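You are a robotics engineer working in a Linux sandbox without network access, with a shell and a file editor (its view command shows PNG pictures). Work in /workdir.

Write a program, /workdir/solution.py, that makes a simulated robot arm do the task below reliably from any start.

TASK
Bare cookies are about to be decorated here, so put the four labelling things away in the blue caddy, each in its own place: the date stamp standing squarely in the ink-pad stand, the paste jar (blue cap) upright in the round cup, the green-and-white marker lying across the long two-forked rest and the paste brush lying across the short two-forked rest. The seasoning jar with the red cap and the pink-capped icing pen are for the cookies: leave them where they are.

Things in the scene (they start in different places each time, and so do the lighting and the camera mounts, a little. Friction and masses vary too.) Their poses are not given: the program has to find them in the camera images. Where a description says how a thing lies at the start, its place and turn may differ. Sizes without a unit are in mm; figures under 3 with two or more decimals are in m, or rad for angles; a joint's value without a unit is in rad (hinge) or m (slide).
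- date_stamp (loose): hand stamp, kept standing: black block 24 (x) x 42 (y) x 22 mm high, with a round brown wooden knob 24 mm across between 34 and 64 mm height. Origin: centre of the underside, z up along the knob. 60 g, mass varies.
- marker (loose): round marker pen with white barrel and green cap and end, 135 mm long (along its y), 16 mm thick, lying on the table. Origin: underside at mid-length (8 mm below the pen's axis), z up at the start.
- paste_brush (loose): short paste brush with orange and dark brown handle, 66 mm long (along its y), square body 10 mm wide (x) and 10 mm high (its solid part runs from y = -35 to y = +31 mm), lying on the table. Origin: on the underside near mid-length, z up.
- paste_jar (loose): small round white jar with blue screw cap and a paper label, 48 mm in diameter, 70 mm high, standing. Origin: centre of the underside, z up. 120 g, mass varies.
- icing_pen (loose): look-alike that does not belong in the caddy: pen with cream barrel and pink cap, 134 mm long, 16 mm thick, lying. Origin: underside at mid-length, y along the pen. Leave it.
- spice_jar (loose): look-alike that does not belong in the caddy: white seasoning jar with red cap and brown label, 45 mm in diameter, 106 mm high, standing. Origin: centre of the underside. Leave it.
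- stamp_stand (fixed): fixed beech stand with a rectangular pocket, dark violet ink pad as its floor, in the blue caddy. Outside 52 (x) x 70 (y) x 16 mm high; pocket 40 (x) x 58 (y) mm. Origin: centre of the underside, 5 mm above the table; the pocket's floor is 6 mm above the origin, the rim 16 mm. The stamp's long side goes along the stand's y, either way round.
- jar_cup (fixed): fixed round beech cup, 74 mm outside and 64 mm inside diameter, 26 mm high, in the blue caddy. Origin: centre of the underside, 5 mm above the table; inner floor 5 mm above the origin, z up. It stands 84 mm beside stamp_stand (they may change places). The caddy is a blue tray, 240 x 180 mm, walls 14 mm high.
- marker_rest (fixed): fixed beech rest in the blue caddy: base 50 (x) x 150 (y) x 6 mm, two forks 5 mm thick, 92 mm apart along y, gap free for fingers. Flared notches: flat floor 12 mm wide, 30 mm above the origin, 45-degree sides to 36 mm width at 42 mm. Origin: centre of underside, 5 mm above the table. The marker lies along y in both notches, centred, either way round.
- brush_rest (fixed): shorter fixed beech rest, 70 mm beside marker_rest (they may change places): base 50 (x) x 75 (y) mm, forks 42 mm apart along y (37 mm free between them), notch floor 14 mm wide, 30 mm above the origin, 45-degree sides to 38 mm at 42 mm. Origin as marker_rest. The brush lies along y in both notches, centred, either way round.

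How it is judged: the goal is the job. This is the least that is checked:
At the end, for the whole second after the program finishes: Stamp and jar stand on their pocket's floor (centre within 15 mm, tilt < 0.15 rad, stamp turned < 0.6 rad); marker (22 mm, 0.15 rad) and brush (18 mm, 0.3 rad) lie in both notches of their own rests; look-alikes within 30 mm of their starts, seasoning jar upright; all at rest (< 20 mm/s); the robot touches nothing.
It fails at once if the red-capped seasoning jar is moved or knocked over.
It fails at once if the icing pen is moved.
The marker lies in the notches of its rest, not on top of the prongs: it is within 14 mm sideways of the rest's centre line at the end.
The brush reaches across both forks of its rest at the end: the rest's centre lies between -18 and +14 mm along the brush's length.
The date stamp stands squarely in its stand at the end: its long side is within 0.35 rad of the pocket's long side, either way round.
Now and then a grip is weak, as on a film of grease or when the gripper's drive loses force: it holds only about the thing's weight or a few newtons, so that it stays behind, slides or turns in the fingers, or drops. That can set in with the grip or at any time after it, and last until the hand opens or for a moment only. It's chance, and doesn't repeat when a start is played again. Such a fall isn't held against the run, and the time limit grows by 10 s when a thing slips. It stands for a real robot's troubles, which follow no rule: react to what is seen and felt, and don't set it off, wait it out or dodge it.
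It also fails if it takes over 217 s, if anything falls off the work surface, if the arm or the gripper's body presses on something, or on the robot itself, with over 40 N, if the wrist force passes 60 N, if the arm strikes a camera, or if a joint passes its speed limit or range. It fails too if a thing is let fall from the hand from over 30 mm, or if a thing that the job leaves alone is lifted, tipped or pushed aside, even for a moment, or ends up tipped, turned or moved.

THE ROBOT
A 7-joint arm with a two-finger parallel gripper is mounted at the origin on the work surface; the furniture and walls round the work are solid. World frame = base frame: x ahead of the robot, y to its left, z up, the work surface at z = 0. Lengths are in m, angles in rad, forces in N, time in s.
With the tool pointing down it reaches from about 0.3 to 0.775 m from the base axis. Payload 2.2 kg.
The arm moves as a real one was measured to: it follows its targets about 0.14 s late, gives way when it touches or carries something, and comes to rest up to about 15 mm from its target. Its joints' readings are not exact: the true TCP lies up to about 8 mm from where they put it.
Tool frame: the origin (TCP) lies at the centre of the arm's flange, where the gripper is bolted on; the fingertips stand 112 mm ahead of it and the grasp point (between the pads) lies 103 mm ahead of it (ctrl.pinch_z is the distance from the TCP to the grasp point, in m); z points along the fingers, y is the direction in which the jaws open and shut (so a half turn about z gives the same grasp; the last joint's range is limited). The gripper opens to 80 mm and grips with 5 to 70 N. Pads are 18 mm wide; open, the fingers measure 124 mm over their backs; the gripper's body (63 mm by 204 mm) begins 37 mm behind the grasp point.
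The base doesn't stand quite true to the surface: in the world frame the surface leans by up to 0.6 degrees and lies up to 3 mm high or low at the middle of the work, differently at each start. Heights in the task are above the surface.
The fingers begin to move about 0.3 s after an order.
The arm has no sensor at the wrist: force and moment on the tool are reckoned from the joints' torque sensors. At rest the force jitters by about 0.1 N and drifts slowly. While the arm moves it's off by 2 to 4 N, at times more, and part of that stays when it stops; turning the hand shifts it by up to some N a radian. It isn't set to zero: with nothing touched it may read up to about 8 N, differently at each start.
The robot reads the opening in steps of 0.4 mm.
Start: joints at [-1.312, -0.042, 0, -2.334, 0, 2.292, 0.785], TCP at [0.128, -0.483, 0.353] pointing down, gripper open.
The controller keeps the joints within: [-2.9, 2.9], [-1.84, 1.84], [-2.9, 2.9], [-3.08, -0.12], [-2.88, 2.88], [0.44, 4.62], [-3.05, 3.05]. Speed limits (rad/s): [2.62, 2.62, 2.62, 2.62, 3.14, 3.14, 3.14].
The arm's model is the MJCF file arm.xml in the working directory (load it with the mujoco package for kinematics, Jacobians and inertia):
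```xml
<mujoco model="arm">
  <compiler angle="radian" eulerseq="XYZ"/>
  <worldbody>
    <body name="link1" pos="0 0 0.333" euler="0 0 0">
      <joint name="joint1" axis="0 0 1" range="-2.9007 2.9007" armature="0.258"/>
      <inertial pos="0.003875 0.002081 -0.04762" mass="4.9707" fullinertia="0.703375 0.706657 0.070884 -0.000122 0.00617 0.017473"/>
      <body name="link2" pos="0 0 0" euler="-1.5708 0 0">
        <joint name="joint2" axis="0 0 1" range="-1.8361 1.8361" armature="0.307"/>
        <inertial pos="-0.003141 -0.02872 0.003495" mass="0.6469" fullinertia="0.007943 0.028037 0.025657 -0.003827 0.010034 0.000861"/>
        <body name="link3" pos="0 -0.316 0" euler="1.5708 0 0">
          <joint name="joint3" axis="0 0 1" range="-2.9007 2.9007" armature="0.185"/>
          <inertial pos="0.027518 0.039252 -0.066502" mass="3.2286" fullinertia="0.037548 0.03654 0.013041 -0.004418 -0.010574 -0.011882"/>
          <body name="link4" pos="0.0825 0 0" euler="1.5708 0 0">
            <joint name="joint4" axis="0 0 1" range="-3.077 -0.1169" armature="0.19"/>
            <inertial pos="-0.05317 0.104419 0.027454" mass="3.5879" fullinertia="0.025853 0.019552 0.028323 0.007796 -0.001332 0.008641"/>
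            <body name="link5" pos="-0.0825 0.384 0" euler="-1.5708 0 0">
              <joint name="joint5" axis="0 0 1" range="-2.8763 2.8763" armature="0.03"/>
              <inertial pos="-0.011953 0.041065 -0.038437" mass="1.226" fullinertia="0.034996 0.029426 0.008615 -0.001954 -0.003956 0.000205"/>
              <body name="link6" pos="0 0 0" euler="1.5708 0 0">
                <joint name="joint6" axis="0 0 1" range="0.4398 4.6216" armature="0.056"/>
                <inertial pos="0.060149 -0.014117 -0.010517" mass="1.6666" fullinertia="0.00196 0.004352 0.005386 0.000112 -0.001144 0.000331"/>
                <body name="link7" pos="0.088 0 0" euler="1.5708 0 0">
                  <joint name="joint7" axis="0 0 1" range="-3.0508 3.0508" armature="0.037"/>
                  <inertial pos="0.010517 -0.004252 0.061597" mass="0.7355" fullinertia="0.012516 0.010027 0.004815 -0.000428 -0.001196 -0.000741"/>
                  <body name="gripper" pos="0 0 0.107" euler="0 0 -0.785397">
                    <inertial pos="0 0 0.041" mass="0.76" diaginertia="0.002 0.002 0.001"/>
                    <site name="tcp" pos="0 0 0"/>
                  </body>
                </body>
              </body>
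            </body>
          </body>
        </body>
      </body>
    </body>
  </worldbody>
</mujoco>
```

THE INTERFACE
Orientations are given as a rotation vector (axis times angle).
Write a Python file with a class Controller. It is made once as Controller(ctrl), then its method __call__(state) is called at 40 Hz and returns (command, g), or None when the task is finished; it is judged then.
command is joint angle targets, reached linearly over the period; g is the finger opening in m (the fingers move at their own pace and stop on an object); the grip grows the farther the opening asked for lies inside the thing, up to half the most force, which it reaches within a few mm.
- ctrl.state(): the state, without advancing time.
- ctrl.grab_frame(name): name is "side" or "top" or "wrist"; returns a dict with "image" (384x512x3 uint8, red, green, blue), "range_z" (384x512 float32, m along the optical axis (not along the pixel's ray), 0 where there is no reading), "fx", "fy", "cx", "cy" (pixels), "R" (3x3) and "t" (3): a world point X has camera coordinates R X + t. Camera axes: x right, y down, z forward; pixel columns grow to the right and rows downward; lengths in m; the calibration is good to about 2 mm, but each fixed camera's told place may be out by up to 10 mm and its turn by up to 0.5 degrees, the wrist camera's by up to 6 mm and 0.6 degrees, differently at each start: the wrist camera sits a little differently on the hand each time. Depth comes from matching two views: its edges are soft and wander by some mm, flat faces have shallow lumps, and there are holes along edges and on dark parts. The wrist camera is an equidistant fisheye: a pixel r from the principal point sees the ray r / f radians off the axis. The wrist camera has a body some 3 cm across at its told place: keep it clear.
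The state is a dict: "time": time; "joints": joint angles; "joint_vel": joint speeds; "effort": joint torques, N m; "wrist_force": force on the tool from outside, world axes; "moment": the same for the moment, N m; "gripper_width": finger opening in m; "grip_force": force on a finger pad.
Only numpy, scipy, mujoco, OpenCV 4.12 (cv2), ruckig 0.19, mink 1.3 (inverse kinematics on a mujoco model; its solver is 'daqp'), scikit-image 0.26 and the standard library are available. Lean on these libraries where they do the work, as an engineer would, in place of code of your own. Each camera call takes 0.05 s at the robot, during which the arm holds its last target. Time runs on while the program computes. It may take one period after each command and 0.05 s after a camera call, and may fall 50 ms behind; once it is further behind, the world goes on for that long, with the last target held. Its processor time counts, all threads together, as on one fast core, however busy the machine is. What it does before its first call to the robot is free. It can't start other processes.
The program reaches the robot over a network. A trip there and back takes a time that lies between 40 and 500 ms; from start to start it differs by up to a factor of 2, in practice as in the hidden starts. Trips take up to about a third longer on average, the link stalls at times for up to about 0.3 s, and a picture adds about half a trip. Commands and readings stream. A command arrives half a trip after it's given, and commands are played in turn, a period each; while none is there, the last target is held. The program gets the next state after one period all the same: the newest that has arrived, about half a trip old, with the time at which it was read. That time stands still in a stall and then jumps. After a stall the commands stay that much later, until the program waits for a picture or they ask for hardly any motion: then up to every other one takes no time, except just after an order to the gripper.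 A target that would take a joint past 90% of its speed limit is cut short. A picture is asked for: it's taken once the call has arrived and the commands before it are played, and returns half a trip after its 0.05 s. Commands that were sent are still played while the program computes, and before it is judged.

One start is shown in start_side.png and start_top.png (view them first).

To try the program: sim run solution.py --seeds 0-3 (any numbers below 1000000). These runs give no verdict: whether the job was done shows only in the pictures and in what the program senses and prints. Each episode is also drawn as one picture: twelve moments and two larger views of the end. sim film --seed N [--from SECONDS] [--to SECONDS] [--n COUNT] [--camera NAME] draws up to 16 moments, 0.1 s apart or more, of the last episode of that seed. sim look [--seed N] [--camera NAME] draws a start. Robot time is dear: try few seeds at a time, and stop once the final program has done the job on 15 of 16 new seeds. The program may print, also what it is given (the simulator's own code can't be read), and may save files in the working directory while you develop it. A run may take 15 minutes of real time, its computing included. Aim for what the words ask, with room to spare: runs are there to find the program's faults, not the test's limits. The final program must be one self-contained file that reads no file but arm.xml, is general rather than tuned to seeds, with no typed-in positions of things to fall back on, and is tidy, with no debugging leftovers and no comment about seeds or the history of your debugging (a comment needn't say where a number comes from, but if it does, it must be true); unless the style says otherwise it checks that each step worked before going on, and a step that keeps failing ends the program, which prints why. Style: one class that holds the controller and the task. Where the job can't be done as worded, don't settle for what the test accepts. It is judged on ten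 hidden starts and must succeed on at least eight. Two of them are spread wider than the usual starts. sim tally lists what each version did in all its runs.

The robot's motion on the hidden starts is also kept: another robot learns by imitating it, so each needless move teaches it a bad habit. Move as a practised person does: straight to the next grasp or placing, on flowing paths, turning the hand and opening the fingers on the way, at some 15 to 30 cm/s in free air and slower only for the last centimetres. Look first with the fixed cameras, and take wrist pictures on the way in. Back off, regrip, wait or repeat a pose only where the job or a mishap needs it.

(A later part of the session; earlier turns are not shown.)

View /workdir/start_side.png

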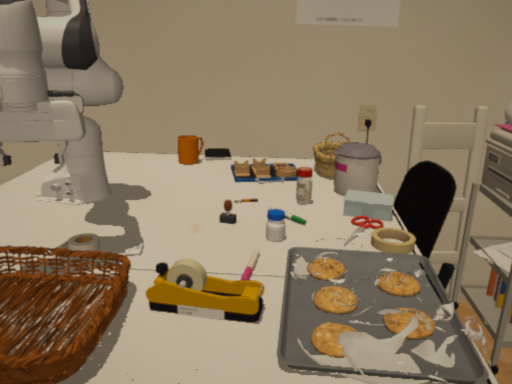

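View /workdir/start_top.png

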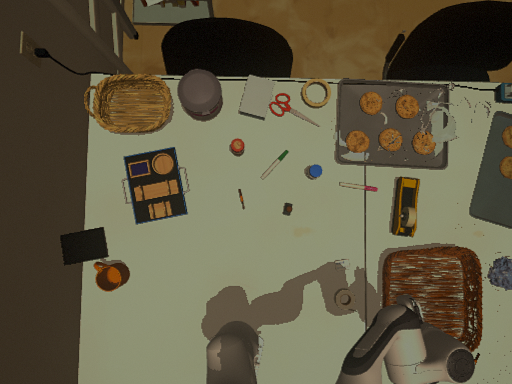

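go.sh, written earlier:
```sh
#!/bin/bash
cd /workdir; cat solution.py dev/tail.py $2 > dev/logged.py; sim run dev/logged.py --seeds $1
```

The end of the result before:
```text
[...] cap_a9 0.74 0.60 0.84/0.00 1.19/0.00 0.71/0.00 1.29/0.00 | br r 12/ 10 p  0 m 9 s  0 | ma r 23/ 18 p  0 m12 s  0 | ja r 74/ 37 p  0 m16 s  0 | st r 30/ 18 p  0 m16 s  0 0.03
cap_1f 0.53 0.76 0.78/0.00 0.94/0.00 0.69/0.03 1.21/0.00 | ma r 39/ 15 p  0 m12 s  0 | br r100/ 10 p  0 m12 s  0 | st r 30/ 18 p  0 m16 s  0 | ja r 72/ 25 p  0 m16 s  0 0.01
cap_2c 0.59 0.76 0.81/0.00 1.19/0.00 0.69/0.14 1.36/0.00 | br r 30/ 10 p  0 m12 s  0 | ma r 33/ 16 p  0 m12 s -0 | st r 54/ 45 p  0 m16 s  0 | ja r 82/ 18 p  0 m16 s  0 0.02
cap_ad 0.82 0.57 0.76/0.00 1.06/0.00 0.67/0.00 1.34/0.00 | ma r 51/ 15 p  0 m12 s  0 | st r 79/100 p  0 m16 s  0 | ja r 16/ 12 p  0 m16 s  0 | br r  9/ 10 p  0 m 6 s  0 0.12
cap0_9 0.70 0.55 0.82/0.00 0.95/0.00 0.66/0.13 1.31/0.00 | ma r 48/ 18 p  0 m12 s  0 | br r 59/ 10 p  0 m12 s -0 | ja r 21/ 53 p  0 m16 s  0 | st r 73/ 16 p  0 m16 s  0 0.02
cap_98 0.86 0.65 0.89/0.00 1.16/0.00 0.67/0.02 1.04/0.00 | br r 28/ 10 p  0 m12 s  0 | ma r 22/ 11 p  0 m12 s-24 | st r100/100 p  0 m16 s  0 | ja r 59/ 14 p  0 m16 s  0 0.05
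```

```bash
cd /workdir; python - <<'E'
import sys; sys.path.insert(0,'dev'); from ed import Ed
r=Ed()
r('''def hand_shape(width, swept=False):
    """The hand about the grasp point; `swept` adds the space that the fingers close through."""
    half = width * 500
    inner = -half if swept else half
''','''def hand_shape(opening, closed=None):
    """The hand about the grasp point, with the space its fingers sweep on their way to `closed`."""
    half, inner = opening * 500, (closed or opening) * 500
''')
r('def clearance(self, pose, opening, points):','def clearance(self, pose, opening, width, points):')
r('hand_shape(opening, swept=True)','hand_shape(opening, width)')
r('self.clearance(pose, opening, points)','self.clearance(pose, opening, width, points)')
r('release_opening(width), points)','release_opening(width), width, points)')
r('''    return slice(None, None, max(1, -(-count // most)))''','''    """Indices of at most `most` items, evenly spread but at no regular stride."""
    if count <= most:
        return np.arange(count)
    return ((np.arange(most) + np.arange(most) * 0.618034 % 1) * count / most).astype(int)''')
r('''            hindrance = 0.0
            if plan.clearance < GRASP_CLEARANCE or plan.pose[4]:
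                hindrance = plan.cost - self.plan_grasp(thing, self.obstacles(waiting)).cost
''','''            hindrance = plan.cost - self.plan_grasp(thing, self.obstacles(waiting)).cost
''')
E
cat > dev/t4.py <<'E'
from off import *
from util import scat,tile
d=pickle.load(open('data/cap_50c0b2.pkl','rb')); c=S.Controller(Fake(d)); c.state=d['state']; c.survey()
t=c.things[0]; P=c.obstacles([t]); pl=c.plan_grasp(t,P); L=S.to_local(P,S.hand_frame(pl.pose)); g=S.hand_shape(pl.opening,pl.width)(L); k=np.argsort(g)[:4]; print(L[k]*1000,P[k])
for n in ('6e5b61','1b57ba'):
    d=pickle.load(open(f'data/cap_{n}.pkl','rb')); c=S.Controller(Fake(d)); c.state=d['state']; c.survey(); v=c.top_view()
    L=S.to_local(v.points,c.caddy.pose); k=np.all(abs(L[:,:2])<(.12,.09),1); print(v.area[k].sum(),np.percentile(L[k,2],[5,25,50,75])*1000,[ (n,round(float((v.area*v.tints[n])[k].sum()),4)) for n in ('violet','warm','dark')])
E
export OMP_NUM_THREADS=1 OPENBLAS_NUM_THREADS=1; python dev/t4.py; python dev/plan.py | cut -c1-18,58-
```

```text
[[   8.8413 -108.4657  -56.3033]
 [   7.1622 -109.2064  -69.471 ]
 [   5.9645 -109.4313  -43.1219]
 [   4.2608 -109.8024  -58.5585]] [[ 0.6328 -0.1593  0.0666]
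 [ 0.6341 -0.1581  0.0798]
 [ 0.6348 -0.1571  0.0534]
 [ 0.6359 -0.1557  0.0689]]
0.042834472 [ 3.717   6.8544  9.9272 13.9004] [('violet', 0.0026), ('warm', 0.0201), ('dark', 0.0312)]
0.042649627 [ 3.5414  6.3517  9.0528 12.9551] [('violet', 0.0023), ('warm', 0.0186), ('dark', 0.0301)]
100:   0.35 0.61 0| ma r 27/ 16 p  0 m12 s -0 | br r 33/ 10 p  0 m12 s  0 | st r 80/ 40 p  0 m16 s  0 | ja r 48/ 19 p  0 m16 s  0 0.11
101:   0.74 0.34 0| br r 30/ 10 p  0 m12 s  0 | st r 94/ 19 p  0 m16 s  0 | ja r100/ 19 p  0 m16 s  0 | ma r 42/ 18 p  0 m12 s  0 0.22
102:   0.46 0.63 0| ma r 20/ 16 p  0 m12 s  0 | br r 35/ 10 p  0 m12 s -0 | st r100/ 18 p  0 m16 s  0 | ja r 95/ 24 p  0 m16 s -0 0.03
103:   0.84 0.59 0| br r 51/ 10 p  0 m12 s -0 | ma r  6/ 15 p  0 m12 s -0 | st r 21/ 68 p  0 m16 s  0 | ja r 73/ 28 p  0 m16 s -0 0.07
104:   0.39 0.23 0| ma r 52/ 15 p  0 m12 s  0 | br r 15/  9 p-15 m12 s -2 | st r 60/100 p  0 m16 s  0 | ja r 70/ 19 p  0 m16 s  0 0.06
105:   0.87 0.51 0| br r 38/ 10 p  0 m12 s  0 | ma r 25/ 15 p  0 m12 s  0 | st r 45/  9 p  0 m16 s  0 | ja r 48/ 11 p  0 m16 s  0 0.02
106:   0.58 0.57 0| br r-14/  7 p-30 m12 s -4 | ma r 42/ 15 p  0 m12 s  0 | ja r 23/ 12 p  0 m16 s  0 | st r 29/ 18 p  0 m16 s  0 0.07
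107:   0.72 0.54 0| ma r 28/ 18 p  0 m12 s  0 | br r 34/ 10 p  0 m12 s  0 | st r100/ 53 p  0 m16 s  0 | ja r 82/ 14 p  0 m16 s -0 0.05
108:   0.55 0.87 0| ja r100/ 12 p  0 m16 s  0 | ma r 15/ 11 p  0 m12 s-24 | br r 45/ 10 p  0 m12 s  0 | st r 23/ 24 p  0 m16 s -0 0.14
109:   0.93 0.59 0| br r 48/ 10 p  0 m12 s  0 | st r100/100 p  0 m16 s  0 | ma r100/ 11 p  0 m12 s  0 | ja r 77/ 12 p  0 m16 s  0 0.20
110:   0.54 0.72 0| br r 30/ 10 p  0 m12 s  0 | st r100/ 33 p  0 m16 s  0 | ja r100/ 19 p  0 m16 s  0 | ma r 69/ 16 p  0 m12 s  0 0.21
111:   0.46 0.89 0| br r 61/ 10 p  0 m12 s  0 | ma r 32/ 15 p  0 m12 s  0 | st r 23/100 p  0 m16 s  0 | ja r 38/ 14 p  0 m16 s -0 0.04
112:   0.66 0.54 0| ma r 51/ 15 p  0 m12 s  0 | br r 78/ 10 p  0 m12 s -0 | st r 22/ 87 p  0 m16 s  0 | ja r 25/ 12 p  0 m16 s  0 0.10
113:   0.53 0.43 0| ma r 20/ 15 p  0 m12 s  0 | br r 86/ 10 p  0 m12 s  0 | st r 25/ 51 p  0 m16 s  0 | ja r 13/ 12 p  0 m16 s -0 0.05
114:   0.82 0.55 0| ma r 15/ 15 p  0 m12 s -0 | st r100/ 64 p  0 m16 s  0 | ja r 76/ 13 p  0 m16 s  0 | br r 19/ 10 p  0 m12 s -0 0.05
115:   0.81 0.62 0| br r 33/ 10 p  0 m12 s  0 | st r100/ 45 p  0 m16 s  0 | ja r100/ 44 p  0 m16 s  0 | ma r 88/ 18 p  0 m12 s  0 0.05
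116:   0.73 0.57 0| br r 34/ 10 p  0 m12 s -0 | ma r 28/ 18 p  0 m12 s  0 | st r100/ 11 p  0 m16 s  0 | ja r 92/  9 p  0 m16 s  0 0.02
117:   0.87 0.59 0| br r 28/ 10 p  0 m12 s -0 | ma r 25/ 15 p  0 m12 s  0 | st r 15/ 33 p  0 m16 s -0 | ja r 17/ 24 p  0 m16 s  0 0.03
118:   0.33 0.42 0| ma r 55/ 16 p  0 m12 s  0 | br r 90/ 10 p  0 m12 s  0 | st r 85/ 62 p  0 m16 s  0 | ja r 22/ 13 p  0 m16 s  0 0.03
119:   0.35 0.65 0| ma r 86/ 16 p  0 m12 s  0 | br r 48/ 10 p  0 m12 s  0 | st r100/ 56 p  0 m16 s  0 | ja r 92/ 17 p  0 m16 s  0 0.06
120:   0.81 0.58 0| br r 24/ 10 p  0 m12 s -0 | ma r 39/ 18 p  0 m12 s  0 | st r 89/ 69 p  0 m16 s  0 | ja r 39/ 42 p  0 m16 s  0 0.03
121:   0.61 0.81 0| ma r 11/ 15 p  0 m12 s  0 | st r 43/ 33 p  0 m16 s  0 | ja r 57/ 15 p  0 m16 s  0 | br r 44/  9 p  0 m 7 s  0 0.13
122:   0.84 0.60 0| ma r 48/ 15 p  0 m12 s  0 | br r 38/ 10 p  0 m12 s  0 | ja r 32/ 12 p  0 m16 s  0 | st r 14/ 14 p  0 m16 s  0 0.23
123:   0.78 0.59 0| ma r 39/ 18 p  0 m12 s  0 | br r 72/ 10 p  0 m12 s  0 | st r 17/100 p  0 m16 s  0 | ja r100/ 42 p  0 m16 s  0 0.09
124:   0.83 0.44 0| br r 15/ 10 p  0 m12 s  0 | ma r 31/ 15 p  0 m12 s  0 | st r 80/ 47 p  0 m16 s -0 | ja r 37/ 13 p  0 m16 s  0 0.03
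125:   0.67 0.53 0| br r 22/ 10 p  0 m12 s  0 | ma r 19/ 18 p  0 m12 s -0 | st r 63/100 p  0 m16 s  0 | ja r 41/ 47 p  0 m16 s  0 0.07
126:   0.50 0.85 0| ma r 37/ 15 p  0 m12 s  0 | st r100/ 38 p  0 m16 s  0 | ja r 40/ 13 p  0 m16 s  0 | br r 24/ 10 p  0 m12 s  0 0.03
127:   0.44 0.66 0| ma r 24/ 16 p  0 m12 s  0 | br r 23/ 10 p  0 m12 s  0 | st r100/100 p  0 m16 s  0 | ja r 77/ 14 p  0 m16 s  0 0.02
128:   0.75 0.52 0| br r 13/ 10 p  0 m12 s  0 | ma r 39/ 15 p  0 m12 s  0 | st r100/ 62 p  0 m16 s  0 | ja r100/ 17 p  0 m16 s -0 0.03
129:   0.85 0.62 0| ma r 66/ 15 p  0 m12 s  0 | br r 12/ 10 p  0 m12 s  0 | st r 17/ 78 p  0 m16 s  0 | ja r 66/ 14 p  0 m16 s  0 0.05
130:   0.83 0.59 1| ma r 68/ 15 p  0 m12 s -0 | br r 36/ 10 p  0 m12 s -0 | st r 54/ 57 p  0 m16 s  0 | ja r 54/ 18 p  0 m16 s  0 0.03
131:   0.70 0.51 0| br r 37/ 10 p  0 m12 s -0 | ma r 34/ 18 p  0 m12 s  0 | st r 67/ 93 p  0 m16 s  0 | ja r 72/ 16 p  0 m16 s  0 0.09
cap1_9 0.79 0.54 0| br r 35/  9 p  0 m12 s  0 | ma r 60/ 15 p  0 m12 s  0 | st r 39/100 p  0 m16 s  0 | ja r 93/ 27 p  0 m16 s  0 0.09
cap_a9 0.78 0.62 0| br r 12/ 10 p  0 m 9 s  0 | ma r 23/ 18 p  0 m12 s -0 | ja r 74/ 38 p  0 m16 s -0 | st r 29/ 18 p  0 m16 s  0 0.08
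cap_1f 0.50 0.71 0| ma r 39/ 15 p  0 m12 s  0 | br r100/ 10 p  0 m12 s  0 | st r 30/ 18 p  0 m16 s  0 | ja r 71/ 24 p  0 m16 s -0 0.04
cap_2c 0.29 0.45 0| br r 30/ 10 p  0 m12 s  0 | ma r 33/ 16 p  0 m12 s  0 | st r 54/ 45 p  0 m16 s  0 | ja r 83/ 18 p  0 m16 s  0 0.09
cap_ad 0.85 0.59 0| ma r 51/ 15 p  0 m12 s  0 | st r 79/100 p  0 m16 s  0 | ja r 16/ 12 p  0 m16 s  0 | br r 27/  9 p  0 m 7 s  0 0.13
cap0_9 0.69 0.54 0| ma r 48/ 18 p  0 m12 s  0 | br r 59/ 10 p  0 m12 s -0 | ja r 21/ 53 p  0 m16 s  0 | st r 73/ 16 p  0 m16 s  0 0.05
cap_98 0.85 0.57 0| br r 25/ 10 p  0 m12 s  0 | st r100/100 p  0 m16 s  0 | ja r 59/ 14 p  0 m16 s  0 | ma r 23/  4 p  0 m12 s  0 0.12
```

```bash
cd /workdir; cat > dev/t5.py <<'E'
from off import *
c=S.Controller(Fake({}))
for r in (.33,.45,.6,.7,.76):
  for z in (.01,.12):
    out=[]
    for e in (0,.3,.6):
        t=np.zeros(7);t[2]=e;c.elbow_task.set_target(t); q=np.array([0,.3,0,-2.2,0,2.5,.785])
        for _ in range(60): q=c.solve(np.array([r,0,z,0,0]),q)
        out.append(q.round(2))
    print(r,z,*out)
E
python dev/t5.py | sed 's/  */ /g'
```

```text
0.33 0.01 [ 0. 0.32 -0. -2.87 0. 3.19 0.79] [-0.57 0.37 0.3 -2.74 -1.22 3.03 1.71] [-0.91 0.45 0.6 -2.72 -1.39 2.89 1.81]
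0.33 0.12 [-0. -0.18 0. -2.95 -0. 2.77 0.79] [-0.26 -0.18 0.3 -2.94 0.15 2.77 0.69] [-0.51 -0.2 0.6 -2.94 0.31 2.75 0.58]
0.45 0.01 [-0. 0.44 -0. -2.51 -0. 2.96 0.79] [-0.41 0.48 0.3 -2.48 -0.6 2.9 1.23] [-0.76 0.58 0.6 -2.43 -0.99 2.76 1.49]
0.45 0.12 [-0. 0.11 0. -2.57 -0. 2.68 0.79] [-0.31 0.12 0.3 -2.57 -0.08 2.68 0.84] [-0.63 0.14 0.6 -2.57 -0.17 2.67 0.91]
0.6 0.01 [-0. 0.69 -0. -1.98 -0. 2.67 0.79] [-0.32 0.72 0.3 -1.97 -0.41 2.63 1.06] [-0.61 0.83 0.6 -1.93 -0.78 2.51 1.29]
0.6 0.12 [-0. 0.45 0. -2.03 -0. 2.48 0.79] [-0.29 0.47 0.3 -2.03 -0.21 2.47 0.93] [-0.58 0.54 0.6 -2.01 -0.45 2.42 1.08]
0.7 0.01 [ 0. 0.92 -0. -1.52 -0. 2.44 0.79] [-0.25 0.95 0.3 -1.51 -0.37 2.4 0.99] [-0.48 1.05 0.6 -1.48 -0.72 2.3 1.16]
0.7 0.12 [ 0. 0.71 -0. -1.58 -0. 2.29 0.79] [-0.25 0.73 0.3 -1.57 -0.26 2.27 0.93] [-0.48 0.82 0.6 -1.56 -0.53 2.2 1.08]
0.76 0.01 [ 0. 1.12 0. -1.12 -0. 2.25 0.79] [-0.19 1.15 0.3 -1.11 -0.34 2.22 0.93] [-0.36 1.23 0.6 -1.09 -0.68 2.14 1.06]
0.76 0.12 [ 0. 0.92 -0. -1.2 -0. 2.12 0.79] [-0.2 0.94 0.3 -1.19 -0.28 2.1 0.91] [-0.38 1.02 0.6 -1.18 -0.57 2.04 1.03]
```

```bash
cd /workdir; python - <<'E'
import sys; sys.path.insert(0,'dev'); from ed import Ed
r=Ed()
r.between('    def wrist_yaw(','    def reachable','''    def wrist_yaw(self, position, yaw):
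        """The yaw nearest to `yaw` that the last joint can take at a position, and how far off it is."""
        straight = heading(position) + np.pi / 4
        angle = wrap(yaw - straight)
        if abs(angle) > np.pi - 0.04:
            angle = np.copysign(angle, self.pose[3] - straight)
        limit = self.model.jnt_range[6, 1] - JOINT_MARGIN
        possible = straight + np.clip(angle, -limit, limit)
        return possible, abs(wrap(possible - yaw))

''')
r('JOINT_MARGIN = 0.1','JOINT_MARGIN = 0.07')
r('min_distance_from_limits=0.05','min_distance_from_limits=0.04')
r('''            yaw = self.wrist_yaw(centre, yaw, aimed)
            if yaw is None:
                continue
''','''            yaw, skew = self.wrist_yaw(centre, yaw)
''')
r('+ 50 * abs(slide)','+ 50 * abs(slide) + 15 * skew')
r('yaws = [yaw for yaw in (self.wrist_yaw(seat, yaw, aimed) for yaw in yaws) if yaw is not None]','''yaws = [self.wrist_yaw(seat, yaw) for yaw in yaws]
        yaws = [yaw for yaw, skew in yaws if skew < (0.06 if aimed else 0.001)]''')
r('box((-32, 32), (-102, 102), (-300, -37))','box((-33, 33), (-105, 105), (-300, -37))')
r('''def mirrored(''','''def section(shape, height):
    """The shape's outline at one height, extended up and down."""
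    return lambda p: shape(p * (1, 1, 0) + (0, 0, height))


def mirrored(''')
r('''    return SimpleNamespace(
        name="caddy", parts=[("violet", pad), ("warm", wood), ("dark", tray)], shape=shape, surface=shape, wood=wood,
''','''    bases = section(wood, 0.003)
    parts = [("violet", pad), ("warm", hollow(bases, pad)),
             ("dark", hollow(box((-120, 120), (-90, 90), (-99, 99)), bases))]
    return SimpleNamespace(
        name="caddy", parts=parts, shape=shape, surface=shape, wood=wood,
''')
r('pad = moved(box((-20, 20), (-29, 29), (5, 11))','pad = moved(box((-20, 20), (-29, 29), (-99, 99))')
r('mark_area=23e-4','mark_area=4e-4')
r('''    return union(box((-25, 25), (-length / 2, length / 2), (0, 11)),''','''    return union(box((-25, 25), (-length / 2, length / 2), (-20, 11)),''')
r('rod(2, 0, 31, 37)','rod(2, -20, 31, 37)');r('box((-26, 26), (-35, 35), (0, 21))','box((-26, 26), (-35, 35), (-20, 21))')
r('section(wood, 0.003)','section(wood, 0.0)')
r('''        if score < 0.25:
            return "caddy"''','''        if score < 0.4:
            return "caddy"''')
r('np.sum(layout.wood(wood) < view.noise)','np.sum(section(layout.wood, 0.0)(wood) < 0.002)')
E
export OMP_NUM_THREADS=1 OPENBLAS_NUM_THREADS=1; python dev/plan.py | cut -c1-18,58-
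```

```text
100:   0.75 0.89 0| ma r 24/ 16 p  0 m12 s  0 | br r 33/ 10 p  0 m12 s  0 | st r 75/ 38 p  0 m16 s  0 | ja r 45/ 19 p  0 m16 s  0 0.08
101:   0.95 0.72 0| br r 29/ 10 p  0 m12 s  0 | st r 90/ 21 p  0 m16 s  0 | ja r100/ 18 p  0 m16 s  0 | ma r 40/ 18 p  0 m12 s  0 0.25
102:   0.71 0.91 0| ma r 17/ 16 p  0 m12 s  0 | br r 33/ 10 p  0 m12 s  0 | st r100/ 18 p  0 m16 s  0 | ja r 92/ 22 p  0 m16 s  0 0.03
103:   1.06 0.76 0| br r 51/ 10 p  0 m12 s  0 | ma r 27/  4 p  0 m12 s 62 | st r 13/ 56 p  0 m16 s  0 | ja r 85/ 11 p  0 m16 s  0 0.16
104:   1.07 0.73 0| ma r 50/ 15 p  0 m12 s  0 | br r 13/  9 p-15 m12 s -2 | st r 60/100 p  0 m16 s -0 | ja r 68/ 18 p  0 m16 s -0 0.04
105:   1.08 0.74 0| br r 38/ 10 p  0 m12 s  0 | ma r 24/ 15 p  0 m12 s  0 | st r 45/ 11 p  0 m16 s  0 | ja r 44/ 10 p  0 m16 s  0 0.02
106:   0.79 1.09 0| br r 12/  9 p  0 m 7 s  0 | ma r 41/ 15 p  0 m12 s  0 | ja r 48/ 12 p  0 m16 s -0 | st r 48/ 20 p  0 m16 s -0 0.05
107:   0.92 0.71 0| ma r 25/ 18 p  0 m12 s  0 | br r 34/ 10 p  0 m12 s  0 | st r100/ 53 p  0 m16 s  0 | ja r 78/ 14 p  0 m16 s  0 0.04
108:   0.75 1.08 0| ja r100/ 12 p  0 m16 s  0 | br r 33/ 10 p  0 m12 s  0 | st r 21/ 16 p  0 m16 s  0 | ma r 20/  4 p  0 m12 s  0 0.09
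109:   1.10 0.75 0| br r 45/ 10 p  0 m12 s  0 | st r100/100 p  0 m16 s  0 | ma r100/ 11 p  0 m12 s -0 | ja r 77/ 12 p  0 m16 s  0 0.19
110:   0.72 0.96 0| br r 30/ 10 p  0 m12 s  0 | st r100/ 31 p  0 m16 s  0 | ja r100/ 19 p  0 m16 s  0 | ma r 67/ 16 p  0 m12 s  0 0.10
111:   0.76 1.07 0| br r 60/ 10 p  0 m12 s  0 | ma r 31/ 15 p  0 m12 s  0 | st r 22/100 p  0 m16 s  0 | ja r 38/ 14 p  0 m16 s -0 0.04
112:   1.06 0.80 0| ma r 49/ 15 p  0 m12 s -0 | br r 75/ 10 p  0 m12 s  0 | st r 21/ 83 p  0 m16 s  0 | ja r 24/ 12 p  0 m16 s  0 0.07
113:   0.74 1.02 0| ma r 19/ 15 p  0 m12 s  0 | br r 83/ 10 p  0 m12 s  0 | st r 66/ 50 p  0 m16 s  0 | ja r 15/ 13 p  0 m16 s -0 0.04
114:   1.05 0.70 0| ma r 15/ 15 p  0 m12 s  0 | st r100/ 63 p  0 m16 s  0 | ja r 74/ 13 p  0 m16 s  0 | br r 16/ 10 p  0 m12 s  0 0.05
115:   0.98 0.68 0| br r 32/ 10 p  0 m12 s  0 | st r100/ 42 p  0 m16 s  0 | ja r100/ 43 p  0 m16 s  0 | ma r 88/ 18 p  0 m12 s  0 0.03
116:   0.88 0.67 0| br r 34/ 10 p  0 m12 s  0 | ma r 28/ 18 p  0 m12 s -0 | st r100/ 11 p  0 m16 s  0 | ja r 89/  9 p  0 m16 s  0 0.02
117:   1.10 0.75 0| br r 25/ 10 p  0 m12 s  0 | ma r 25/ 15 p  0 m12 s  0 | st r 14/ 30 p  0 m16 s -0 | ja r 15/ 22 p  0 m16 s  0 0.04
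118:   0.74 0.94 0| ma r 54/ 16 p  0 m12 s -0 | br r 87/ 10 p  0 m12 s  0 | st r 82/ 62 p  0 m16 s  0 | ja r 22/ 13 p  0 m16 s  0 0.06
119:   0.70 0.93 0| ma r 83/ 16 p  0 m12 s  0 | br r 46/ 10 p  0 m12 s  0 | st r100/ 56 p  0 m16 s  0 | ja r 88/ 17 p  0 m16 s  0 0.05
120:   0.91 0.67 0| br r 21/ 10 p  0 m12 s -0 | ma r 38/ 18 p  0 m12 s  0 | st r 87/ 67 p  0 m16 s  0 | ja r 38/ 43 p  0 m16 s  0 0.03
121:   0.74 1.02 0| st r 41/ 29 p  0 m16 s  0 | ma r 68/ 11 p  0 m12 s  0 | ja r 96/ 12 p  0 m16 s -0 | br r 41/  9 p  0 m 7 s  0 0.10
122:   1.02 0.71 0| ma r 47/ 15 p  0 m12 s  0 | br r 37/ 10 p  0 m12 s -0 | ja r 44/ 12 p  0 m16 s  0 | st r 13/ 18 p  0 m16 s  0 0.14
123:   0.98 0.73 0| ma r 37/ 18 p  0 m12 s  0 | br r 69/ 10 p  0 m12 s  0 | st r 17/100 p  0 m16 s  0 | ja r100/ 41 p  0 m16 s  0 0.06
124:   1.05 0.72 0| br r 11/ 10 p  0 m12 s  0 | ma r 29/ 15 p  0 m12 s  0 | st r 80/ 45 p  0 m16 s  0 | ja r 34/ 13 p  0 m16 s  0 0.02
125:   0.90 0.65 0| br r 22/ 10 p  0 m12 s  0 | ma r 18/ 18 p  0 m12 s  0 | st r 61/100 p  0 m16 s  0 | ja r 39/ 46 p  0 m16 s  0 0.10
126:   0.77 1.09 0| ma r 37/ 15 p  0 m12 s -0 | st r100/ 36 p  0 m16 s  0 | ja r 36/ 13 p  0 m16 s  0 | br r 24/ 10 p  0 m12 s  0 0.04
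127:   0.65 0.90 0| ma r 77/ 16 p  0 m12 s -0 | br r 26/ 10 p  0 m12 s  0 | st r100/100 p  0 m16 s  0 | ja r 96/ 14 p  0 m16 s  0 0.04
128:   1.04 0.73 0| ma r 35/ 15 p  0 m12 s  0 | st r100/ 34 p  0 m16 s  0 | ja r 98/  8 p  0 m16 s  0 | br r 46/ 10 p  0 m12 s  0 0.05
129:   1.04 0.76 0| ma r 73/ 15 p  0 m12 s  0 | st r 17/ 62 p  0 m16 s  0 | br r 18/ 10 p  0 m12 s -0 | ja r 56/ 12 p  0 m16 s  0 0.05
130:   1.05 0.76 1| ma r 82/ 15 p  0 m12 s  0 | br r 36/ 10 p  0 m12 s -0 | st r 51/ 56 p  0 m16 s  0 | ja r 51/ 17 p  0 m16 s  0 0.10
131:   0.95 0.70 0| br r 36/ 10 p  0 m12 s  0 | ma r 31/ 18 p  0 m12 s  0 | st r 64/ 89 p  0 m16 s  0 | ja r 72/ 16 p  0 m16 s  0 0.04
cap1_9 1.07 0.73 0| br r 34/  5 p  0 m12 s  0 | ma r 58/ 15 p  0 m12 s  0 | st r 39/100 p  0 m16 s  0 | ja r 93/ 27 p  0 m16 s  0 0.07
cap_a9 0.96 0.70 0| br r 12/ 10 p  0 m 9 s  0 | ma r 20/ 18 p  0 m12 s  0 | ja r 74/ 36 p  0 m16 s  0 | st r 28/ 18 p  0 m16 s -0 0.08
cap_1f 0.73 1.01 0| ma r 39/ 15 p  0 m12 s  0 | br r100/ 10 p  0 m12 s  0 | st r 17/ 17 p  0 m16 s -0 | ja r 68/  8 p  0 m16 s  0 0.05
cap_2c 0.72 1.00 0| br r 30/ 10 p  0 m12 s  0 | ma r 30/ 16 p  0 m12 s  0 | st r 51/ 43 p  0 m16 s  0 | ja r 83/ 18 p  0 m16 s  0 0.05
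cap_ad 1.09 0.77 0| ma r 50/ 15 p  0 m12 s  0 | st r 83/100 p  0 m16 s  0 | ja r 17/ 12 p  0 m16 s  0 | br r  9/ 10 p  0 m 6 s  0 0.09
cap0_9 0.92 0.69 0| ma r 47/ 18 p  0 m12 s  0 | br r 57/ 10 p  0 m12 s  0 | ja r 21/ 52 p  0 m16 s  0 | st r 72/ 14 p  0 m16 s  0 0.04
cap_98 1.06 0.76 0| br r 26/ 10 p  0 m12 s  0 | st r100/100 p  0 m16 s  0 | ja r 55/ 14 p  0 m16 s  0 | ma r 22/  4 p  0 m12 s  0 0.11
```

```bash
cd /workdir; python - <<'E'
import sys; sys.path.insert(0,'dev'); from ed import Ed
r=Ed()
r('clearance, 0) / 0.005','clearance, 0) / 0.004')
r('if hindrance < 0.5:','if hindrance < 1.0:')
r('''            if plan.clearance < LEAST_CLEARANCE:
                self.say(f"the {thing.name} sits''','''            if plan.clearance < 0:
                self.say(f"the {thing.name} sits''')
E
dev/go.sh 103-104; dev/go.sh 106
```

```text
seed 103: ran (68.54 s, 2.58 s of it while the program computed)
  peaks (forces smoothed over 0.04 s; joint_speed as a share of its limit): {'wrist_N': 2.48, 'joint_speed': 0.43}
  printed:
      3.3 s     shift [  7.7 -18.1  -0.4] track [0.5 0.2 0.4] floor 0.4
      3.3 s     grasp brush [ 422.5 -264.4   10.3] yaw/pitch [-13.7   0. ] dyaw 0 room 44 open 34
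      4.8 s     grip w 9.2 F 35 track [1.7 1.5 0.2] dF -0.1
      8.0 s     shift [-11.5   7.    0.2] track [ 0.3 -1.4  0.3] floor 0.9
      8.0 s     in hand [-2.1  0.   6.1] change [-0.8  0.   0.2] rot [-0.   1.4  0. ]
      8.0 s     place brush yaw/pitch [-78.9   0. ] dyaw 1 room 8
      9.9 s     seat brush [ 1.  -3.8 -1. ] ypr [87.8  0.1  0. ] track [ 0.8 -1.2  0.6] dF 1.5
      9.9 s  the brush is in its place
     12.5 s     shift [10.3  0.4  0.1] track [ 0.1  1.  -0.2] floor 1.8
     12.5 s     grasp marker [573.8 -62.7  10.4] yaw/pitch [-118.    0.] dyaw -3 room 20 open 40
     14.1 s     grip w 11.7 F 35 track [ 0.3  0.6 -0.1] dF -0.1
     16.8 s     shift [-5.5  0.5 -0.2] track [ 0.5 -1.7 -0.2] floor 2.0
     16.8 s     in hand [37.8  0.   6.1] change [-24.8   0.    3.9] rot [ 0.1 -5.9  0. ]
     16.8 s     place marker yaw/pitch [-79.   -5.9] dyaw -0 room -4
     16.8 s  the marker sits badly in the fingers
     21.9 s     seat marker [ -12.5 -396.2  -35.6] ypr [-128.7    0.2    0. ] track [ 0.3  0.4 -0.3] dF -0.6
     23.5 s     seat marker [ -12.8 -395.6  -35.6] ypr [-128.9    0.5    0. ] track [ 1.   1.4 -0.3] dF 0.2
     23.5 s     grasp marker [572.  -66.1  10.8] yaw/pitch [-117.9    0. ] dyaw -0 room 16 open 40
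     26.2 s     grip w 12.1 F 35 track [ 0.1 -0.6 -0. ] dF 1.6
     28.9 s     shift [0.1 0.  0.1] track [ 0.5 -1.7 -0.2] floor 1.9
     28.9 s     in hand [35.   0.   2.7] change [-26.5   0.   -0.1] rot [0.  0.5 0. ]
     28.9 s     place marker yaw/pitch [-79.   0.] dyaw 0 room -1
     28.9 s  the marker sits badly in the fingers
     33.8 s     seat marker [ -11.6 -393.9  -35.6] ypr [-128.8    0.2    0. ] track [ 0.4  0.9 -0.5] dF 0.5
     35.4 s     seat marker [ -12.6 -394.6  -35.6] ypr [-129.3    0.4    0. ] track [ 0.7  1.6 -0.4] dF 1.0
     35.4 s     grasp marker [572.5 -65.2  10.8] yaw/pitch [-118.3    0. ] dyaw -0 room 16 open 40
     38.1 s     grip w 12.1 F 35 track [ 0.  -0.6 -0.2] dF 2.6
     40.8 s     shift [-0.1  0.  -0. ] track [ 0.5 -1.8 -0.2] floor 1.9
     40.8 s     in hand [36.9  0.   5. ] change [-24.7   0.    2.4] rot [ 0.  -3.8  0. ]
     40.8 s     place marker yaw/pitch [-78.9  -4.2] dyaw 0 room -3
     40.8 s  the marker sits badly in the fingers
     45.9 s     seat marker [ -10.2 -393.1  -35.7] ypr [-129.3    0.     0. ] track [ 0.3  0.5 -0.3] dF 0.9
     47.1 s     seat marker [  -7.  -388.8  -35.6] ypr [-129.1    0.     0. ] track [-0.1 -0.6 -0.5] dF 1.4
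     47.1 s     grasp marker [576.8 -58.2  10.4] yaw/pitch [-118.    0.] dyaw 0 room 23 open 40
     48.7 s     grip w 12.1 F 27 track [ 0.1 -0.6 -0. ] dF 0.3
     51.5 s     shift [-0.1  0.  -0.1] track [ 0.5 -1.8 -0.2] floor 1.9
     51.5 s     in hand [34.9  0.   2.9] change [-26.6   0.    0.6] rot [0. 0. 0.]
     51.5 s     place marker yaw/pitch [-78.9   0. ] dyaw 0 room -0
     51.5 s  the marker sits badly in the fingers
     56.4 s     seat marker [ -10.9 -393.   -35.5] ypr [-129.3    0.1    0. ] track [ 0.3  0.9 -0.4] dF -0.8
     57.6 s     seat marker [  -6.3 -387.2  -35.5] ypr [-129.1    0.1    0. ] track [-0.2  1.1 -0.6] dF 0.8
     57.6 s     grasp marker [577.6 -56.4  10.5] yaw/pitch [-117.9    0. ] dyaw 0 room 25 open 40
     59.2 s     grip w 12.1 F 25 track [ 0.1 -0.6 -0. ] dF 0.5
     61.8 s     shift [ 0.1 -0.1  0. ] track [ 0.5 -1.8 -0.2] floor 1.9
     61.8 s     in hand [34.9  0.   3. ] change [-26.6   0.    0.7] rot [ 0. -0.  0.]
     61.8 s     place marker yaw/pitch [-78.9   0. ] dyaw -0 room -0
     61.8 s  the marker sits badly in the fingers
     66.9 s     seat marker [  -9.6 -391.   -35.6] ypr [-129.2    0.3    0. ] track [ 0.3  0.8 -0.4] dF 0.5
    Stopped: the marker is not in its place after 5 attempts.
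    log 50c0b2 mount [-2.7  2.7 -1. ]
seed 104: ran (41.01 s, 1.0 s of it while the program computed)
  peaks (forces smoothed over 0.04 s; joint_speed as a share of its limit): {'wrist_N': 3.13, 'joint_speed': 0.37}
  printed:
      3.6 s     shift [18.  -2.3  0.1] track [0.6 0.1 0.7] floor 2.1
      3.6 s     grasp marker [ 384.  -206.3   10.4] yaw/pitch [-16.4   0. ] dyaw 1 room 45 open 40
      5.2 s     grip w 14.6 F 35 track [ 1.  -0.2  0.5] dF 1.0
      8.2 s     shift [-3.6  5.8  0.1] track [ 0.4 -1.3  0.3] floor 4.5
      8.2 s     in hand [-2.7  0.   3. ] change [-1.7  0.   0.1] rot [ 0.  -0.8  0. ]
      8.2 s     place marker yaw/pitch [80.2  0. ] dyaw 1 room 14
     10.2 s     seat marker [-0.2 -0.7 -0.4] ypr [-89.5  -0.5   0. ] track [ 0.4 -0.7  0.5] dF 0.9
     10.2 s  the marker is in its place
     13.1 s     shift [ -1.9 -10.5  -0.4] track [ 0.5  0.6 -0. ] floor 2.5
     13.1 s     grasp brush [ 508.8 -179.3   12.3] yaw/pitch [ 54.8 -15. ] dyaw -1 room 14 open 34
     14.7 s     grip w 8.8 F 35 track [ 0.4 -0.8  0.3] dF 0.8
     17.6 s     shift [ 1.9 11.6  0. ] track [ 1.  -1.4  1. ] floor 4.6
     17.6 s     in hand [-1.4 -0.   8.1] change [0.2 0.  0.3] rot [ 0.1 -0.8  0. ]
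     17.6 s     place brush yaw/pitch [ 80.2 -15.5] dyaw -0 room 9
     19.6 s     seat brush [ 0.6 -2.3 -0.6] ypr [90.   0.5  0. ] track [ 1.4 -1.3  1.2] dF 0.7
     19.6 s  the brush is in its place
     23.1 s     shift [-1.7 -7.9 -0.2] track [ 1.6  2.5 -0.6] floor 2.5
     23.1 s     grasp stamp [ 523.2 -312.6   48.8] yaw/pitch [80.2  0. ] dyaw 0 room 58 open 56
     24.8 s     grip w 21.6 F 35 track [ 1.7  2.2 -0.2] dF 1.3
     27.9 s     shift [1.5 5.6 0.1] track [ 0.2 -0.3 -0.1] floor 4.4
     27.9 s     in hand [-2.2 -0.  49.1] change [0.5 0.  0.3] rot [ 0.   0.5 -0.1]
     27.9 s     place stamp yaw/pitch [138.4   0. ] dyaw -0 room 100
     29.9 s     seat stamp [ 0.4  0.1 -0.5] ypr [-90.8   0.7  -0.2] track [ 0.3 -0.4  0.2] dF 1.4
     29.9 s  the stamp is in its place
     32.1 s     shift [-2.2 -3.6  0. ] track [ 0.3  1.8 -0.5] floor 3.6
     32.1 s     grasp jar [641.  -17.4  43. ] yaw/pitch [138.4   0. ] dyaw 0 room 66 open 80
     33.7 s     grip w 46.8 F 35 track [ 0.2  1.4 -0.4] dF 0.6
     36.2 s     shift [ 2.8  4.1 -0.1] track [ 0.2 -0.6 -0.4] floor 5.0
     36.2 s     in hand [-1.4 -0.  42.8] change [-0.5  0.   0.1] rot [ 0. -1. -0.]
     36.2 s     place jar yaw/pitch [138.4   0. ] dyaw 0 room 19
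     38.1 s     seat jar [ 0.6 -0.  -0.2] ypr [ 9.7 -0.8 -0.1] track [ 0.4 -0.6 -0. ] dF 1.5
     38.1 s  the jar is in its place
    Done: all four things are in their places.
    log 1b57ba mount [-3.3 -1.9 -2.7]
seed 103 drawn, picture: /workdir/pics/film_46_103.png
seed 104 drawn, picture: /workdir/pics/film_46_104.png
2 run
seed 106: ran (45.58 s, 1.32 s of it while the program computed)
  peaks (forces smoothed over 0.04 s; joint_speed as a share of its limit): {'wrist_N': 4.15, 'joint_speed': 0.39}
  printed:
      4.5 s     shift [10.9  6.5 -0.5] track [-0.6  0.5  0. ] floor 4.2
      4.5 s     grasp brush [599.1 -47.8  10.3] yaw/pitch [-127.9    0. ] dyaw 0 room 10 open 80
      5.9 s     grip w 65.5 F 35 track [ 0.1 -0.6  0. ] dF 1.3
      7.1 s  the brush slipped from the fingers
      7.4 s     seat brush [ 151.6 -394.8  -35.3] ypr [143.3   0.4   0. ] track [ 0.2 -0.7 -0.1] dF -0.2
      8.8 s     seat brush [ 150.3 -394.9  -35.2] ypr [142.9   0.7   0. ] track [ 0.1  1.1 -0.3] dF -0.1
      8.8 s     grasp brush [600.6 -49.   10.3] yaw/pitch [-128.6    0. ] dyaw -0 room 10 open 80
     10.2 s     grip w 65.5 F 35 track [ 0.1  1.  -0.1] dF 0.5
     13.2 s     shift [-10.7   7.2   0.1] track [-0.  -1.6 -0.4] floor 5.8
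     13.2 s     in hand [ 0.8 -0.   5.6] change [-0.1  0.   0.3] rot [-0.  0. -0.]
     13.2 s     place brush yaw/pitch [-0.3  0. ] dyaw 1 room 9
     15.1 s     seat brush [ 0.8 -1.  -0.6] ypr [-89.9   0.4   0. ] track [ 0.6 -1.8 -0. ] dF -0.5
     15.1 s  the brush is in its place
     17.3 s     shift [ 6.3 -6.  -0. ] track [-0.2  0.7 -0.1] floor 4.1
     17.3 s     grasp marker [522.5  77.6  10.3] yaw/pitch [18.1  0. ] dyaw 4 room 33 open 40
     18.8 s     grip w 15.0 F 35 track [0.1 0.5 0.1] dF 3.4
     21.1 s     shift [-5.9  4.8  0. ] track [ 0.7 -1.7 -0.4] floor 6.6
     21.1 s     in hand [-2.  -0.   2.4] change [-1.8 -0.   0. ] rot [ 0.  -0.4  0. ]
     21.1 s     place marker yaw/pitch [89.6  0. ] dyaw -0 room 14
     22.9 s     seat marker [-0.2 -1.5 -0.5] ypr [89.8  0.8  0. ] track [ 0.5 -1.6 -0.2] dF 1.4
     22.9 s  the marker is in its place
     26.2 s     shift [ 6.9 -4.5  0. ] track [ 0.7  1.3 -0.5] floor 3.4
     26.2 s     grasp jar [ 569.7 -245.6   43. ] yaw/pitch [89.6  0. ] dyaw -0 room 47 open 80
     27.8 s     grip w 46.5 F 35 track [ 1.   1.3 -0.2] dF 1.9
     31.1 s     shift [-7.   3.7  0. ] track [ 0.4 -1.6 -1. ] floor 7.4
     31.1 s     in hand [-1.9  0.  42.9] change [-0.6  0.   0.1] rot [-0.  -1.2  0. ]
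     31.1 s     place jar yaw/pitch [89.6  0. ] dyaw 0 room 12
     33.0 s     seat jar [ 0.2 -0.7 -0.3] ypr [ 0.3 -0.2 -0.6] track [ 0.  -1.1 -0.5] dF 1.8
     33.0 s  the jar is in its place
     35.8 s     shift [ 7.8 -5.5 -0.1] track [ 0.5  1.2 -0.4] floor 3.7
     35.8 s     grasp stamp [ 564.7 -130.    48.9] yaw/pitch [89.6  0. ] dyaw -0 room 42 open 56
     37.5 s     grip w 21.2 F 35 track [ 0.7  1.  -0.5] dF 0.2
     40.8 s     shift [-7.9  5.2 -0. ] track [ 0.7 -1.9 -1. ] floor 8.2
     40.8 s     in hand [-0.2  0.  48.7] change [0.8 0.  0.2] rot [0.  0.8 0.9]
     40.8 s     place stamp yaw/pitch [122.9   0. ] dyaw 1 room 20
     42.9 s     seat stamp [ 1.4 -1.7 -0.5] ypr [89.9 -0.9 -0.5] track [ 0.8 -2.  -0.8] dF -1.0
     42.9 s  the stamp is in its place
    Done: all four things are in their places.
    log 67d7e5 mount [ 0.2  1.  -3. ]
seed 106 drawn, picture: /workdir/pics/film_47_106.png
1 run
```

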